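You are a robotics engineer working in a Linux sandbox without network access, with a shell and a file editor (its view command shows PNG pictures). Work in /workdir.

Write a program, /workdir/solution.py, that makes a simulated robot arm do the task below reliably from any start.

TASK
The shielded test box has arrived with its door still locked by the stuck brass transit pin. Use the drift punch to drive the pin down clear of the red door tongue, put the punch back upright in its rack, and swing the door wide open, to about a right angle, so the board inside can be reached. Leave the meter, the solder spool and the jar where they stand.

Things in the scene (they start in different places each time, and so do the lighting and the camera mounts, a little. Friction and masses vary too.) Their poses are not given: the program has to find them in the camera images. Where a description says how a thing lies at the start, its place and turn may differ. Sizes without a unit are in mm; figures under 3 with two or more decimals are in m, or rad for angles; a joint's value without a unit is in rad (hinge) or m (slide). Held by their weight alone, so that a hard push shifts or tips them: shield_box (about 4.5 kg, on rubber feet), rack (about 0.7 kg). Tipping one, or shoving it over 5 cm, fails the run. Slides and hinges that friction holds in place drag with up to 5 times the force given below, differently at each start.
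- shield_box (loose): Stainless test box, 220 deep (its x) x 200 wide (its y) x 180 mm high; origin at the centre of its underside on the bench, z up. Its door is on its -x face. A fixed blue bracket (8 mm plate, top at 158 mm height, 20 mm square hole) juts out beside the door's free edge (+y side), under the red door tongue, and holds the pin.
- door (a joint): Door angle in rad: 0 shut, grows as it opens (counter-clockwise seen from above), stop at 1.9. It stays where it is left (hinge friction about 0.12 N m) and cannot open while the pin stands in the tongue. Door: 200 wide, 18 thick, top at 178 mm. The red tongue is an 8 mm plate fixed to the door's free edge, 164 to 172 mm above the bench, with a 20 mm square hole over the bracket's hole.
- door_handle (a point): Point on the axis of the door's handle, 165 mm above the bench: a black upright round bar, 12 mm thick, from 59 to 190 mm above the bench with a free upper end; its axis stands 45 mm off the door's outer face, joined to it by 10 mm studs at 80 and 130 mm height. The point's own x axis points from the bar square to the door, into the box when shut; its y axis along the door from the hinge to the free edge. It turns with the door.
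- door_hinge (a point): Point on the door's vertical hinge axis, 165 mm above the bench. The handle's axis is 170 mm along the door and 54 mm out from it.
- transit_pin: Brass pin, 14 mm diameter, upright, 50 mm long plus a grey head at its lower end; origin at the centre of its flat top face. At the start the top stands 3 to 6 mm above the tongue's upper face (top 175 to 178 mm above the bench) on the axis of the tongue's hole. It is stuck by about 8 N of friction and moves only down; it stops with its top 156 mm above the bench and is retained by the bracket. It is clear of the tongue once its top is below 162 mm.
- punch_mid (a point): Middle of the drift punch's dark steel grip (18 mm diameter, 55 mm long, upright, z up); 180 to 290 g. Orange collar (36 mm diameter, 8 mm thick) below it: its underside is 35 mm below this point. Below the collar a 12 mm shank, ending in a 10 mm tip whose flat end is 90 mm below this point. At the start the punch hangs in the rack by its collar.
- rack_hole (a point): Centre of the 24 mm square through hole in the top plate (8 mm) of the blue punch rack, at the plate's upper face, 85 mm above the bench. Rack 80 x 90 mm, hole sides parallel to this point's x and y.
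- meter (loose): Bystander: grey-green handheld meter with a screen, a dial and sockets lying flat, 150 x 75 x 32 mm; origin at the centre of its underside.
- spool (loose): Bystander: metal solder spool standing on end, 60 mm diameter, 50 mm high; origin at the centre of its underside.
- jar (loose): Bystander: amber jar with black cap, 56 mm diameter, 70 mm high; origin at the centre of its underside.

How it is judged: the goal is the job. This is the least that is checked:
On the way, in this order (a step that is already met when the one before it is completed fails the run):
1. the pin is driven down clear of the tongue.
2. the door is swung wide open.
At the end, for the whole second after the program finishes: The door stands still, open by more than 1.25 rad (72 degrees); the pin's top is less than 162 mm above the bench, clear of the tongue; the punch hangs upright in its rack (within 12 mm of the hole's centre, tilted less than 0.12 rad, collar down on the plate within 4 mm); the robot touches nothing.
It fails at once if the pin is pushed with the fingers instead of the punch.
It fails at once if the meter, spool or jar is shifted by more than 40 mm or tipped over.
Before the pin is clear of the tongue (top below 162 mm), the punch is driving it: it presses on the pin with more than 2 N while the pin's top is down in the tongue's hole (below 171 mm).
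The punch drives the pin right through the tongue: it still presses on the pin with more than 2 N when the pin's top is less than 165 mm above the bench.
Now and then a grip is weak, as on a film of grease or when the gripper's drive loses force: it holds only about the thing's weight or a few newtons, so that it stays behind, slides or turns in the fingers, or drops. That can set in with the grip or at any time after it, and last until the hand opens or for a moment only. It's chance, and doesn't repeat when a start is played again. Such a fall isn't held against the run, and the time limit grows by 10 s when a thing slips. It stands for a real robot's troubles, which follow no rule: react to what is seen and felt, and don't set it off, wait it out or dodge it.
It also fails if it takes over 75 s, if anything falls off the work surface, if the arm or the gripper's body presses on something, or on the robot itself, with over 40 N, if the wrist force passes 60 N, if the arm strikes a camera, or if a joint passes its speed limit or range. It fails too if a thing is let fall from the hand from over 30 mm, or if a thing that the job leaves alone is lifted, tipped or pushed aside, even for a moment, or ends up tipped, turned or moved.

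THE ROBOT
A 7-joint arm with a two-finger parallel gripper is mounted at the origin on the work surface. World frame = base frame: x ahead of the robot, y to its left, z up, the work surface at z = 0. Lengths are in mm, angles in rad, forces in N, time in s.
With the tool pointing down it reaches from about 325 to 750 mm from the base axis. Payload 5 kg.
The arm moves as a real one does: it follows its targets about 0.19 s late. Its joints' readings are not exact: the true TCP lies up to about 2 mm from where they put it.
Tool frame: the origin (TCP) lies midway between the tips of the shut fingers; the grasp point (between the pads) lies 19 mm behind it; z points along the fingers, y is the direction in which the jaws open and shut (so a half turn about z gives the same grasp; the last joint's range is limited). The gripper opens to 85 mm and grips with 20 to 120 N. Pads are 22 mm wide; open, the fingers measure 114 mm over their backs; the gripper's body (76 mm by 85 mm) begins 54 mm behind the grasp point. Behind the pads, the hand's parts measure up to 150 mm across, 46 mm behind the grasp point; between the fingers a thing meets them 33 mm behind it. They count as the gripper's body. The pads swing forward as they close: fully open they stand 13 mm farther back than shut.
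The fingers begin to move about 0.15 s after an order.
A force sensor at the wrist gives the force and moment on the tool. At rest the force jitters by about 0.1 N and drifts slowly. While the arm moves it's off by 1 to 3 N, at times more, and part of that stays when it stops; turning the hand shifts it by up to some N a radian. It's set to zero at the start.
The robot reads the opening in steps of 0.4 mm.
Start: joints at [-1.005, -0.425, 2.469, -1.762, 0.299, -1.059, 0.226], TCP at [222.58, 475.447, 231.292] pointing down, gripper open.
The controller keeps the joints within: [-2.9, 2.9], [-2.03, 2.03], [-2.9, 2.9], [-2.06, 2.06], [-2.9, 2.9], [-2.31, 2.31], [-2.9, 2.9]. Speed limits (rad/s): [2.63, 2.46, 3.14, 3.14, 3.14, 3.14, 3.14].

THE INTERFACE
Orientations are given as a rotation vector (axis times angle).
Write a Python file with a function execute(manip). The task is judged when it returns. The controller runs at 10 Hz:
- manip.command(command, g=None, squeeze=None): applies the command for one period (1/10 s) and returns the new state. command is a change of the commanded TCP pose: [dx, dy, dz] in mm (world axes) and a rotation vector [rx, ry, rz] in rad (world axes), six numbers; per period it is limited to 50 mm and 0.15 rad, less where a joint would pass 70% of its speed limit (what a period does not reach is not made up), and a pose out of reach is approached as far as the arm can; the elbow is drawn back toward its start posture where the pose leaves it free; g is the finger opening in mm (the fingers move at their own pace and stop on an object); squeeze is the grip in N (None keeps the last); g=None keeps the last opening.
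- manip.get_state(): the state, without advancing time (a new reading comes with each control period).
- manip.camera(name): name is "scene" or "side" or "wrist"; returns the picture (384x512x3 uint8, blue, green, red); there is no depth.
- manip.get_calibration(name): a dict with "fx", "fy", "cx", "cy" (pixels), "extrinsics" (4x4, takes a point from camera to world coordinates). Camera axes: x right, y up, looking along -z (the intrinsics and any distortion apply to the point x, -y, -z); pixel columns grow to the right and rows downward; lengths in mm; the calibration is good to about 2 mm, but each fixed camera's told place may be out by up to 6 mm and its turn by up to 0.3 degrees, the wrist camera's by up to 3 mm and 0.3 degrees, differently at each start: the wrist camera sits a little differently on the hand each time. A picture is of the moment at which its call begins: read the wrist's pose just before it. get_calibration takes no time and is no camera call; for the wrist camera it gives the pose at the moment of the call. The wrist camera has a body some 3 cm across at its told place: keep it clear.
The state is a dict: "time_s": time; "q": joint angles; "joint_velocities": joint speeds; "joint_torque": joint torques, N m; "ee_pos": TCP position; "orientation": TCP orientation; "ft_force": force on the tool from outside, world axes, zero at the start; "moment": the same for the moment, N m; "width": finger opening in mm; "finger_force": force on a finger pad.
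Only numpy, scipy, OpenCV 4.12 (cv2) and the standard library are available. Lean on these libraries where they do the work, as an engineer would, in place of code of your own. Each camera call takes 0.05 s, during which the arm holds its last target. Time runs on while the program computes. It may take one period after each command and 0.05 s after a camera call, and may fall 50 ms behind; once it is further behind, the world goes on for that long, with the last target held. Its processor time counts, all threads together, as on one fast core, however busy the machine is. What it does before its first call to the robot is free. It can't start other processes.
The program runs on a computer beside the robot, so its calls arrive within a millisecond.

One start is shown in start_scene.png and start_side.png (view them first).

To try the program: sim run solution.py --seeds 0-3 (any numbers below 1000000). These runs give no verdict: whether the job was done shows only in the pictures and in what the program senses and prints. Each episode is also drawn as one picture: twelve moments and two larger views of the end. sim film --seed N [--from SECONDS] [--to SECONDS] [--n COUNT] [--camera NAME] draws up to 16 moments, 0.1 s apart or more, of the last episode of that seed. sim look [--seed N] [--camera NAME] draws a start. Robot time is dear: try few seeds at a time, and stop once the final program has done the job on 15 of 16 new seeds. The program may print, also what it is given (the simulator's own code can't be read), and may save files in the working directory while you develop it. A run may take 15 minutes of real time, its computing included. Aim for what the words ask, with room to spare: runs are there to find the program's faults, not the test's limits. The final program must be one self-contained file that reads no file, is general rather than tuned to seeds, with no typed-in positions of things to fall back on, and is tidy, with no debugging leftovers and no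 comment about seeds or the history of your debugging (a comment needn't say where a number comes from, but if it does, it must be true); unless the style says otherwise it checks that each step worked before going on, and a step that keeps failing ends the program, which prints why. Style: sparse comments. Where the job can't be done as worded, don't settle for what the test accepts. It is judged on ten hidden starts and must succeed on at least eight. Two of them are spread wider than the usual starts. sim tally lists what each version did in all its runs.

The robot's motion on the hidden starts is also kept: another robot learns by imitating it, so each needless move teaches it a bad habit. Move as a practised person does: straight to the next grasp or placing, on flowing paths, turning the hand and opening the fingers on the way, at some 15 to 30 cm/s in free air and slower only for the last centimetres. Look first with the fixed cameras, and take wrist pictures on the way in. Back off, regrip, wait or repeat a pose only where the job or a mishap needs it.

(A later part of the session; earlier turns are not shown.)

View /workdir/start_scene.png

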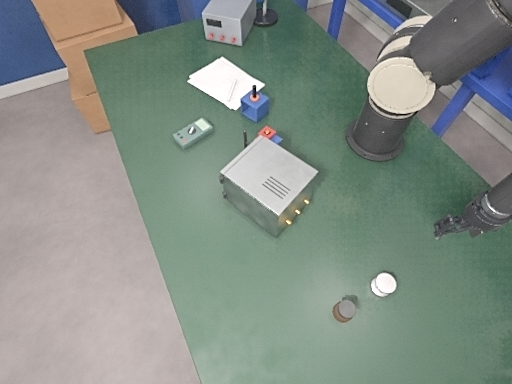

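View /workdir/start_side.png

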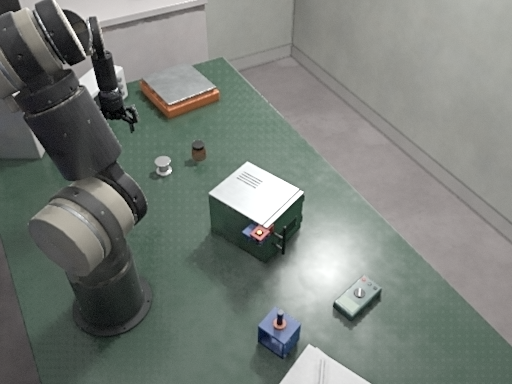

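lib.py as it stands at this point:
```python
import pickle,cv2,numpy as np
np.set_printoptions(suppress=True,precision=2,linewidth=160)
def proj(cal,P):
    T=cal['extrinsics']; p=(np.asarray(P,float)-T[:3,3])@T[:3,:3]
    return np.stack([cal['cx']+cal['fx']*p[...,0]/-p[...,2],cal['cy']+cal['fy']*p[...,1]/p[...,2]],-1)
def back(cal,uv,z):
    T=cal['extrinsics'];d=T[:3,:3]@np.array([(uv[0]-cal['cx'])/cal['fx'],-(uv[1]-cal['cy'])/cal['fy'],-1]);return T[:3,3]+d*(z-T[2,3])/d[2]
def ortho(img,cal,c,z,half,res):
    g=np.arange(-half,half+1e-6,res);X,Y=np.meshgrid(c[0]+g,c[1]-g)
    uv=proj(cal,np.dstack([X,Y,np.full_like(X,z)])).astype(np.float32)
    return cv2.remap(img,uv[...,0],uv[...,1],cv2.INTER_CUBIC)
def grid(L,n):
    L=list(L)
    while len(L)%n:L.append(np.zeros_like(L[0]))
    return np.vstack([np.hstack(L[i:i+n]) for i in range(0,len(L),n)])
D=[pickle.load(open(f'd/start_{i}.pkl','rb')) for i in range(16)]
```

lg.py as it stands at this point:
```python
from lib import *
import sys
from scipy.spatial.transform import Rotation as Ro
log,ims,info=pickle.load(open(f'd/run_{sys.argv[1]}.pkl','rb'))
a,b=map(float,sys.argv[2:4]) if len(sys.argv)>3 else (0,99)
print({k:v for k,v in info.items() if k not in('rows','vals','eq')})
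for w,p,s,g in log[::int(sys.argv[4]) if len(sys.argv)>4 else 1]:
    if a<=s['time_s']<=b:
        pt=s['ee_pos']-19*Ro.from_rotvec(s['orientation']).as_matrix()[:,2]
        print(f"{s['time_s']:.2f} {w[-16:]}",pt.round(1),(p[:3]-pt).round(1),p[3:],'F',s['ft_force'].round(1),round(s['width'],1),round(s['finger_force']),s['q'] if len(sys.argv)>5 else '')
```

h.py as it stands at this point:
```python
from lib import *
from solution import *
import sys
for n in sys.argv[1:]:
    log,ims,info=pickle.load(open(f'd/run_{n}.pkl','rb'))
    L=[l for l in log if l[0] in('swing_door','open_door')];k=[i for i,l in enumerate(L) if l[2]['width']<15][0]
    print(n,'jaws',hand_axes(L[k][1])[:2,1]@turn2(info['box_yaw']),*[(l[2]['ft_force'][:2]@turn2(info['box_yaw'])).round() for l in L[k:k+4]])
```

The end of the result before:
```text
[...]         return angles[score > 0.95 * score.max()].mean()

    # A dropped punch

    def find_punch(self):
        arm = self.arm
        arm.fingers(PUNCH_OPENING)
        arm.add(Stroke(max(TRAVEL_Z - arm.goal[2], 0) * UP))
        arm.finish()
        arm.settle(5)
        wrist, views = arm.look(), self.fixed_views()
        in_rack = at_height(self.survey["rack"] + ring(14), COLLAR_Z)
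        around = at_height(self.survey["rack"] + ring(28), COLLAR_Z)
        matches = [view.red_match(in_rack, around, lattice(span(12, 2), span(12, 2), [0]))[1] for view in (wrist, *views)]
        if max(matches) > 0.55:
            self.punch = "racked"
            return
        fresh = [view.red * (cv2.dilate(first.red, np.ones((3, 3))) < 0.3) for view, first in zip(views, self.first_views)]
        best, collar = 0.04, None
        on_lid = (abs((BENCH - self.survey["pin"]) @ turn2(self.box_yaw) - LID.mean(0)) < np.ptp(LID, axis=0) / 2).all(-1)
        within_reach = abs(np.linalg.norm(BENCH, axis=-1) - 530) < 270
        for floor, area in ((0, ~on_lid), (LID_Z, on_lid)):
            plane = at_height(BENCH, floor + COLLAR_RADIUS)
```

```bash
cd /workdir; cat > v3.py <<'E'
from lib import *
L=[]
for n,a,b in((24,30,46),(26,21.5,37),(23,23.5,37)):
    log,ims,info=pickle.load(open(f'd/run_{n}.pkl','rb'));I=[i for i in ims if i[4]=='wrist' and a<i[3]['time_s']<b];H=[i for i in I if i[3]['width']<20]
    for i in [I[0],H[0],H[len(H)//2],H[-1]]:L.append(cv2.putText(i[1].copy(),f"{n} {i[3]['time_s']:.1f}",(5,20),0,.7,(0,255,255)))
cv2.imwrite('pics/a.png',grid(L,4))
E
python v3.py; python lg.py 24 35.5 47.4 3 q | cut -c1-170; python lg.py 26 26 37 4 q| cut -c1-170; python lg.py 23 33 37 4 q | cut -c1-200; python lg.py 21 0 0; python lg.py 25 0 0
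```

View /workdir/pics/a.png

```text
{'box_yaw': np.float64(1.8438670080010253), 'door': 0.0, 'sol': array([ 472.97,   88.14,  478.21, -303.71,  476.  , -308.  ,  475.79, -303.34,   -0.84,    2.65,   -0.15, 
35.60 rack_punch [ 541.5 -113.5   88.8] [-0.5  0.  44.9] [1.01 0.65] F [-0.5 -0.4 -1.5] 16.7 27 [-2.34 -1.13  2.61 -1.43  0.14 -1.23 -0.68]
35.90 rack_punch [ 541.5 -113.1  164. ] [-0.4 -0.5 44.7] [1.01 0.65] F [-0.4 -0.2 -0.5] 16.7 27 [-2.32 -1.01  2.56 -1.42  0.11 -1.35 -0.71]
36.20 rack_punch [ 541.2 -113.2  238.6] [-0.2 -0.3 42.9] [1.01 0.65] F [ 1.3  0.4 -2.4] 16.7 27 [-2.31 -0.92  2.51 -1.37  0.08 -1.49 -0.75]
36.50 rack_punch [ 541.4 -113.1  295.3] [-1.7 -4.4  4.6] [0.95 0.63] F [-0.2  1.2 -1.9] 16.7 27 [-2.3  -0.86  2.47 -1.3   0.06 -1.61 -0.78]
36.80 rack_punch [ 537.4 -122.   298.5] [ -3.1 -10.5   1.4] [0.72 0.55] F [ 1.1  0.4 -2.3] 16.7 27 [-2.37 -0.88  2.46 -1.21  0.13 -1.67 -0.73]
37.10 rack_punch [ 531.1 -140.7  297.6] [-2.5 -7.8  2.3] [0.49 0.44] F [ 1.4 -0.2 -1.7] 16.7 27 [-2.48 -0.88  2.44 -1.14  0.25 -1.72 -0.61]
37.40 rack_punch [ 525.4 -156.8  297.9] [-2.5 -7.7  2. ] [0.25 0.33] F [ 0.3 -1.4 -2.8] 16.7 27 [-2.56 -0.85  2.42 -1.14  0.35 -1.69 -0.48]
37.70 rack_punch [ 519.6 -173.1  298.2] [-2.3 -7.5  1.7] [0.01 0.19] F [ 0.4  0.4 -3.2] 16.7 27 [-2.6  -0.77  2.38 -1.23  0.42 -1.6  -0.34]
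38.00 rack_punch [ 513.5 -190.5  298.9] [-2.  -6.1  1. ] [-0.22  0.05] F [-0.6 -0.2 -2.3] 16.7 27 [-2.57 -0.67  2.31 -1.39  0.46 -1.44 -0.19]
38.35 rack_punch [ 506.7 -209.5  299.4] [-1.8 -5.8  0.5] [-0.5  -0.14] F [-0.7  0.3 -2.4] 16.7 27 [-2.42 -0.54  2.16 -1.62  0.47 -1.2  -0.  ]
38.70 rack_punch [ 500.9 -226.5  299.8] [-2.7 -7.5  0.1] [-0.78 -0.35] F [ 0.8 -0.2 -2.3] 16.7 27 [-2.17 -0.5   1.89 -1.86  0.47 -0.94  0.2 ]
39.05 rack_punch [ 495.3 -239.7  297.5] [ -3.7 -13.    2.4] [-1.05 -0.58] F [ 0.9  0.6 -2.7] 16.7 27 [-2.01 -0.68  1.7  -2.03  0.61 -0.73  0.34]
39.40 rack_punch [ 486.6 -260.5  300.8] [ -1.7 -10.9  -0.9] [-1.33 -0.83] F [-1.   0.7 -2.6] 16.7 27 [-2.05 -1.13  1.56 -2.05  0.95 -0.74  0.35]
39.75 rack_punch [ 482.1 -277.2  296. ] [ -3.  -10.4 -21.1] [-1.57 -1.06] F [ 0.8  1.9 -2.3] 16.7 27 [-2.09 -1.54  1.53 -2.01  1.01 -0.82  0.67]
40.10 rack_punch [ 476.8 -290.3  242.1] [  1.7   0.8 -38.1] [-1.59 -1.09] F [ 1.   0.6 -2.7] 16.7 27 [-2.1  -1.85  1.61 -1.97  1.05 -0.86  0.92]
40.45 rack_punch [ 477.9 -288.2  194.1] [ 0.6 -1.2 -8.1] [-1.59 -1.09] F [-0.3  0.2 -2.4] 16.7 27 [-2.07 -1.93  1.69 -1.97  1.12 -0.84  0.98]
40.75 rack_punch [ 478.8 -287.1  178.8] [ -0.3  -2.4 -17.4] [-1.59 -1.09] F [ 0.2  0.1 16.7] 16.7 28 [-2.06 -1.94  1.72 -1.97  1.14 -0.82  1.  ]
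41.05 rack_punch [ 478.1 -285.7  176.3] [ 0.6 -1.4  3. ] [-1.58 -1.06] F [ 0.2  0.5 -2.5] 16.7 25 [-2.05 -1.93  1.74 -1.98  1.15 -0.8   0.98]
41.35 rack_punch [ 479.  -284.7  178.8] [-0.2 -2.4 -3.2] [-1.58 -1.06] F [ 0.7  0.2 -2.4] 16.7 25 [-2.05 -1.91  1.74 -1.99  1.15 -0.8   0.97]
41.65 rack_punch [ 477.8 -286.2  174.7] [ 1.  -0.8 -3.5] [-1.58 -1.06] F [ 0.4  0.1 -2.7] 16.7 25 [-2.05 -1.92  1.75 -1.99  1.15 -0.79  0.97]
41.95 rack_punch [ 478.8 -285.6  172.3] [-0.2  0.2  1.2] [-1.56 -1.04] F [-1.3  0.1 22.3] 16.7 26 [-2.05 -1.92  1.75 -1.99  1.16 -0.79  0.98]
42.25 rack_punch [ 479.  -282.4  178.3] [-0.4 -2.9 26.7] [-1.56 -1.04] F [ 0.6  0.7 -3.7] 16.7 25 [-2.05 -1.88  1.74 -2.    1.16 -0.78  0.93]
42.60 rack_punch [ 478.6 -283.4  245.1] [-0.  -2.  42.5] [-1.56 -1.04] F [ 0.2  0.3 -2.8] 16.7 25 [-2.08 -1.78  1.62 -2.    1.05 -0.82  0.88]
42.95 rack_punch [ 486.4 -281.8  295.1] [  5.4  -5.9 -12.2] [-1.69 -1.07] F [-0.3  1.1 -2.2] 16.7 25 [-2.12 -1.69  1.52 -1.91  0.93 -0.92  0.92]
43.30 rack_punch [ 482.5 -289.6  253.7] [ -1.7  -0.  -42.1] [-1.76 -1.09] F [-0.1 -0.  -4.3] 16.7 25 [-2.17 -1.8   1.59 -1.82  0.88 -1.01  1.15]
43.65 rack_punch [ 480.5 -288.4  198.2] [ 0.3 -1.3 -9.7] [-1.76 -1.09] F [-0.1  0.5 -3.2] 16.7 25 [-2.13 -1.86  1.72 -1.82  0.89 -0.96  1.26]
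43.95 rack_punch [ 480.9 -287.5  185.6] [ -0.1  -2.2 -14.3] [-1.76 -1.09] F [-0.1  0.8 -3. ] 16.7 25 [-2.11 -1.83  1.78 -1.83  0.86 -0.91  1.32]
44.25 rack_punch [ 481.6 -288.   164.3] [-0.5  0.5  7.8] [-1.74 -1.06] F [ 3.7  2.6 60.2] 16.7 47 [-2.1  -1.84  1.85 -1.84  0.84 -0.87  1.38]
44.55 rack_punch [ 481.5 -284.7  171.5] [-0.4 -2.9 -0.7] [-1.74 -1.06] F [ 1.   0.6 -2.1] 16.7 31 [-2.09 -1.77  1.87 -1.87  0.81 -0.84  1.38]
44.85 rack_punch [ 480.3 -286.3  169.4] [ 0.8 -1.2 -3. ] [-1.74 -1.06] F [ 0.4  0.9 -2.6] 16.7 31 [-2.09 -1.77  1.9  -1.87  0.79 -0.82  1.4 ]
45.15 rack_punch [ 480.7 -285.8  165.6] [ 0.4 -1.7 -3.6] [-1.74 -1.06] F [-0.2 -0.1  7.9] 16.7 33 [-2.09 -1.76  1.92 -1.88  0.77 -0.81  1.42]
45.45 rack_punch [ 479.8 -284.6  166.9] [ 0.9 -1.3 11.1] [-1.72 -1.04] F [-0.1 -0.5 -2.8] 16.7 31 [-2.08 -1.72  1.93 -1.9   0.76 -0.78  1.41]
45.80 rack_punch [ 480.9 -283.5  211.5] [-0.2 -2.4 48.8] [-1.72 -1.04] F [ 3.  -0.2 -5.1] 16.7 31 [-2.08 -1.65  1.86 -1.91  0.7  -0.81  1.37]
46.15 rack_punch [ 482.1 -283.8  279.8] [ -1.5  -5.6 -11.6] [-1.72 -1.09] F [ 0.4  0.4 -1.1] 16.7 31 [-2.09 -1.54  1.75 -1.89  0.6  -0.87  1.33]
46.50 rack_punch [ 479.8 -288.6  236.2] [  0.5  -0.9 -36.8] [-1.72 -1.09] F [ 0.5  1.4 -1.3] 16.7 31 [-2.08 -1.66  1.84 -1.91  0.65 -0.82  1.38]
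46.85 rack_punch [ 479.  -288.7  193.2] [ 1.3 -0.9 -7.2] [-1.72 -1.09] F [ 0.4 -0.  -2.9] 16.7 31 [-2.07 -1.72  1.91 -1.91  0.71 -0.78  1.42]
47.15 rack_punch [ 480.5 -286.8  178.5] [ -0.2  -2.7 -17.1] [-1.72 -1.09] F [ 1.   0.6 -2.6] 16.7 31 [-2.07 -1.73  1.93 -1.91  0.72 -0.77  1.44]
{'box_yaw': np.float64(1.9275591793432687), 'door': 0.0, 'sol': array([ 462.54,   33.31,  427.44, -382.85,  428.  , -376.  ,  426.11, -383.5 ,    1.12,    1.15,    0.2 , 
26.35 ck_up/grip_lying [ 464.4 -160.5  162.9] [ -1.    0.7 -42.7] [0.24 0.65] F [-0.5 -0.4 -0.3] 42.0 0 [-2.71 -0.98  2.78 -1.25  0.23 -1.61 -0.19]
26.75 ck_up/grip_lying [ 463.2 -160.3   80.3] [  0.3   0.5 -19.5] [0.24 0.65] F [-1.2  0.7 -1.2] 42.0 0 [-2.72 -1.11  2.79 -1.27  0.26 -1.48 -0.2 ]
27.15 ck_up/grip_lying [ 464.2 -159.9   61.6] [-0.8 -0.  -4.3] [0.24 0.65] F [-0.2 -0.2 -0.1] 42.0 0 [-2.72 -1.14  2.79 -1.26  0.28 -1.44 -0.21]
27.55 ck_up/grip_lying [ 463.3 -159.6   51.3] [ 0.2 -0.2 -5.5] [0.24 0.65] F [0.1 0.3 0.1] 42.0 0 [-2.71 -1.16  2.78 -1.26  0.29 -1.43 -0.21]
27.95 ck_up/grip_lying [ 463.6 -159.5   39.8] [-0.2 -0.3 -6. ] [0.24 0.65] F [-0.   0.1  0. ] 42.0 0 [-2.71 -1.18  2.78 -1.25  0.3  -1.42 -0.22]
28.35 ck_up/grip_lying [ 463.5 -159.6   28.3] [-0.1 -0.2 -3.1] [0.24 0.65] F [-0.2  0.4  0.3] 42.0 0 [-2.71 -1.21  2.78 -1.25  0.3  -1.4  -0.22]
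28.75 g/close_on_punch [ 463.5 -159.1   25.4] [-0.1 -0.7  1.2] [0.24 0.65] F [ 0.1  0.4 -0. ] 36.0 0 [-2.71 -1.21  2.78 -1.25  0.3  -1.4  -0.22]
29.20 rack_punch [ 463.8 -159.9   27.7] [-0.4 -0.   1.4] [0.24 0.65] F [ 0.2  0.2 -2.9] 16.7 27 [-2.71 -1.21  2.78 -1.25  0.31 -1.4  -0.22]
29.60 rack_punch [ 462.2 -160.    63.9] [ 1.3  0.2 44.8] [0.24 0.65] F [-0.2 -0.2 -3.5] 16.7 27 [-2.7  -1.15  2.75 -1.26  0.3  -1.45 -0.23]
30.00 rack_punch [ 464.3 -158.9  164.4] [-0.9 -1.  44.2] [0.24 0.65] F [-0.6  1.  -2.1] 16.7 27 [-2.67 -1.    2.69 -1.26  0.28 -1.61 -0.24]
30.40 rack_punch [ 463.9 -159.   263.1] [-0.5 -1.1 32.1] [0.24 0.65] F [-0.2  0.3 -3.1] 16.7 27 [-2.66 -0.89  2.63 -1.17  0.26 -1.81 -0.25]
30.80 rack_punch [ 462.7 -165.3  297.3] [ -2.3 -13.8   2. ] [0.06 0.53] F [ 1.2  1.  -2.4] 16.7 27 [-2.67 -0.85  2.58 -1.14  0.29 -1.86 -0.23]
31.20 rack_punch [ 456.7 -197.1  299.8] [ -1.1 -12.1  -0.5] [-0.23  0.32] F [-0.4 -0.6 -2.3] 16.7 27 [-2.72 -0.73  2.5  -1.26  0.38 -1.7  -0.11]
31.60 rack_punch [ 451.2 -228.4  300. ] [ -0.4 -10.8  -0.6] [-0.52  0.09] F [-0.5 -1.  -2.1] 16.7 27 [-2.67 -0.57  2.38 -1.48  0.41 -1.45  0.05]
32.00 rack_punch [ 446.2 -258.9  300.8] [ -0.2 -10.3  -1.5] [-0.81 -0.15] F [ 0.6  1.4 -3.3] 16.7 27 [-2.43 -0.4   2.14 -1.76  0.35 -1.15  0.29]
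32.45 rack_punch [ 443.  -286.2  296.6] [ -2.4 -16.8   2.8] [-1.13 -0.44] F [-0.9 -1.1 -3.4] 16.7 27 [-2.1  -0.46  1.75 -2.01  0.37 -0.82  0.49]
32.95 rack_punch [ 432.5 -324.9  301.1] [  2.3 -15.2  -1.8] [-1.48 -0.79] F [-0.7 -0.9 -3.2] 16.7 27 [-2.18 -1.08  1.57 -2.06  0.87 -0.76  0.41]
33.40 rack_punch [ 430.5 -354.6  293.6] [ -0.2 -13.4 -30.2] [-1.75 -1.08] F [ 0.7  0.1 -2. ] 16.7 27 [-2.25 -1.57  1.56 -2.    0.96 -0.81  0.78]
33.85 rack_punch [ 427.5 -367.3  213.6] [  2.6  -1.9 -23.9] [-1.76 -1.09] F [-0.8 -0.9 -2.6] 16.7 27 [-2.25 -1.86  1.69 -1.96  1.05 -0.82  0.99]
34.30 rack_punch [ 429.8 -364.9  184.8] [  0.3  -4.2 -14. ] [-1.76 -1.09] F [-0.2  0.4 -1.9] 16.7 27 [-2.23 -1.9   1.74 -1.96  1.09 -0.8   1.02]
34.70 rack_punch [ 428.6 -366.2  163.5] [ 1.7 -0.2 10.1] [-1.74 -1.06] F [ 0.7 -1.7 -3.9] 16.7 34 [-2.22 -1.94  1.79 -1.96  1.12 -0.77  1.03]
35.10 rack_punch [ 430.3 -361.9  172.6] [-0.1 -4.5 -3. ] [-1.74 -1.06] F [ 0.2 -0.8 -2. ] 16.7 35 [-2.22 -1.88  1.77 -1.98  1.12 -0.76  1.  ]
35.50 rack_punch [ 428.7 -363.2  167.1] [ 1.6 -3.2 -3.5] [-1.74 -1.06] F [-0.2 -0.  -2.1] 16.7 35 [-2.22 -1.9   1.79 -1.98  1.13 -0.76  1.  ]
35.90 rack_punch [ 428.8 -362.9  165.3] [0.4 0.1 2.5] [-1.72 -1.04] F [ 1.4 -0.7  6.9] 16.7 37 [-2.21 -1.89  1.79 -1.99  1.14 -0.75  0.98]
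36.35 rack_punch [ 428.4 -358.9  210.9] [ 0.8 -3.9 49. ] [-1.72 -1.04] F [-0.8 -1.3 -4.5] 16.7 35 [-2.23 -1.79  1.71 -2.    1.08 -0.77  0.92]
36.80 rack_punch [ 435.6 -358.8  294. ] [ 8.5 -9.7 -7.5] [-1.83 -1.07] F [ 0.8 -0.1 -0.5] 16.7 35 [-2.28 -1.66  1.55 -1.92  0.91 -0.88  0.92]
{'box_yaw': np.float64(1.6875040699534356), 'door': 0.0, 'sol': array([ 511.81,    5.97,  576.72, -282.71,  572.  , -280.  ,  575.09, -283.35,   -0.17,    0.48,    0.05,   -0.02]), 'seen': {'camera': 
33.32 rack_punch [ 684.6 -136.9  280.5] [-1.2 -2.9 18.6] [ 0.21 -0.63] F [-0.2 -1.1 -2.4] 16.7 27 [-2.43 -0.61  2.18 -1.74  1.19 -0.65 -1.07]
33.72 rack_punch [ 676.5 -144.7  301.8] [ -9.9 -17.2  -2.6] [ 0.34 -0.34] F [ 0.1  1.2 -2. ] 16.7 27 [-2.47 -0.64  2.16 -1.56  0.96 -0.88 -0.89]
34.12 rack_punch [ 656.2 -174.3  299.3] [ -9.6 -14.2  -0.1] [0.5 0. ] F [-0.  -0.4 -2.4] 16.7 27 [-2.65 -0.8   2.27 -1.16  0.7  -1.3  -0.75]
34.57 rack_punch [ 633.1 -205.2  299.4] [ -9.1 -13.1  -0.1] [0.68 0.39] F [ 0.   0.3 -1.5] 16.7 27 [-2.77 -1.02  2.35 -0.74  0.5  -1.71 -0.74]
35.02 rack_punch [ 609.5 -239.3  296.9] [-8.  -8.9  2.3] [0.86 0.78] F [ 0.1  0.2 -3. ] 16.7 27 [-2.77 -1.23  2.33 -0.53  0.29 -1.95 -0.87]
35.52 rack_punch [ 588.1 -263.3  280.9] [ -4.3  -8.3 -34.4] [1.   1.08] F [-0.7  0.9 -1.9] 16.7 28 [-2.58 -1.35  2.24 -0.86  0.06 -1.78 -1.02]
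35.97 rack_punch [ 583.4 -271.6  201.7] [  0.3  -0.2 -13.8] [1.   1.09] F [-0.4 -0.4 -3.5] 16.7 28 [-2.54 -1.46  2.31 -0.96  0.04 -1.65 -0.94]
36.37 rack_punch [ 583.6 -271.9  178.2] [  0.2   0.1 -17.5] [1.   1.09] F [-0.  -0.6 -2.3] 16.7 28 [-2.55 -1.47  2.35 -0.96  0.02 -1.63 -0.9 ]
{'box_yaw': np.float64(1.6743949943264411), 'door': 0.0, 'sol': array([ 487.45,   -3.26,  532.83, -296.46,  528.  , -300.  ,  532.21, -295.83,   -0.72,    0.38,   -0.11,    0.23]), 'seen': {'camera': 0, 'pin': 1, 'rack': 3, 'punch': 0, 'gripped': 2}}
{'box_yaw': np.float64(1.7835345656242927), 'door': 0.0, 'sol': array([ 490.96,  -70.57,  484.21, -209.13,  484.  , -208.  ,  481.91, -208.41,    0.26,    2.38,    0.04,   -0.09]), 'seen': {'camera': 0, 'pin': 3, 'rack': 4, 'punch': 0, 'gripped': 2}}
```

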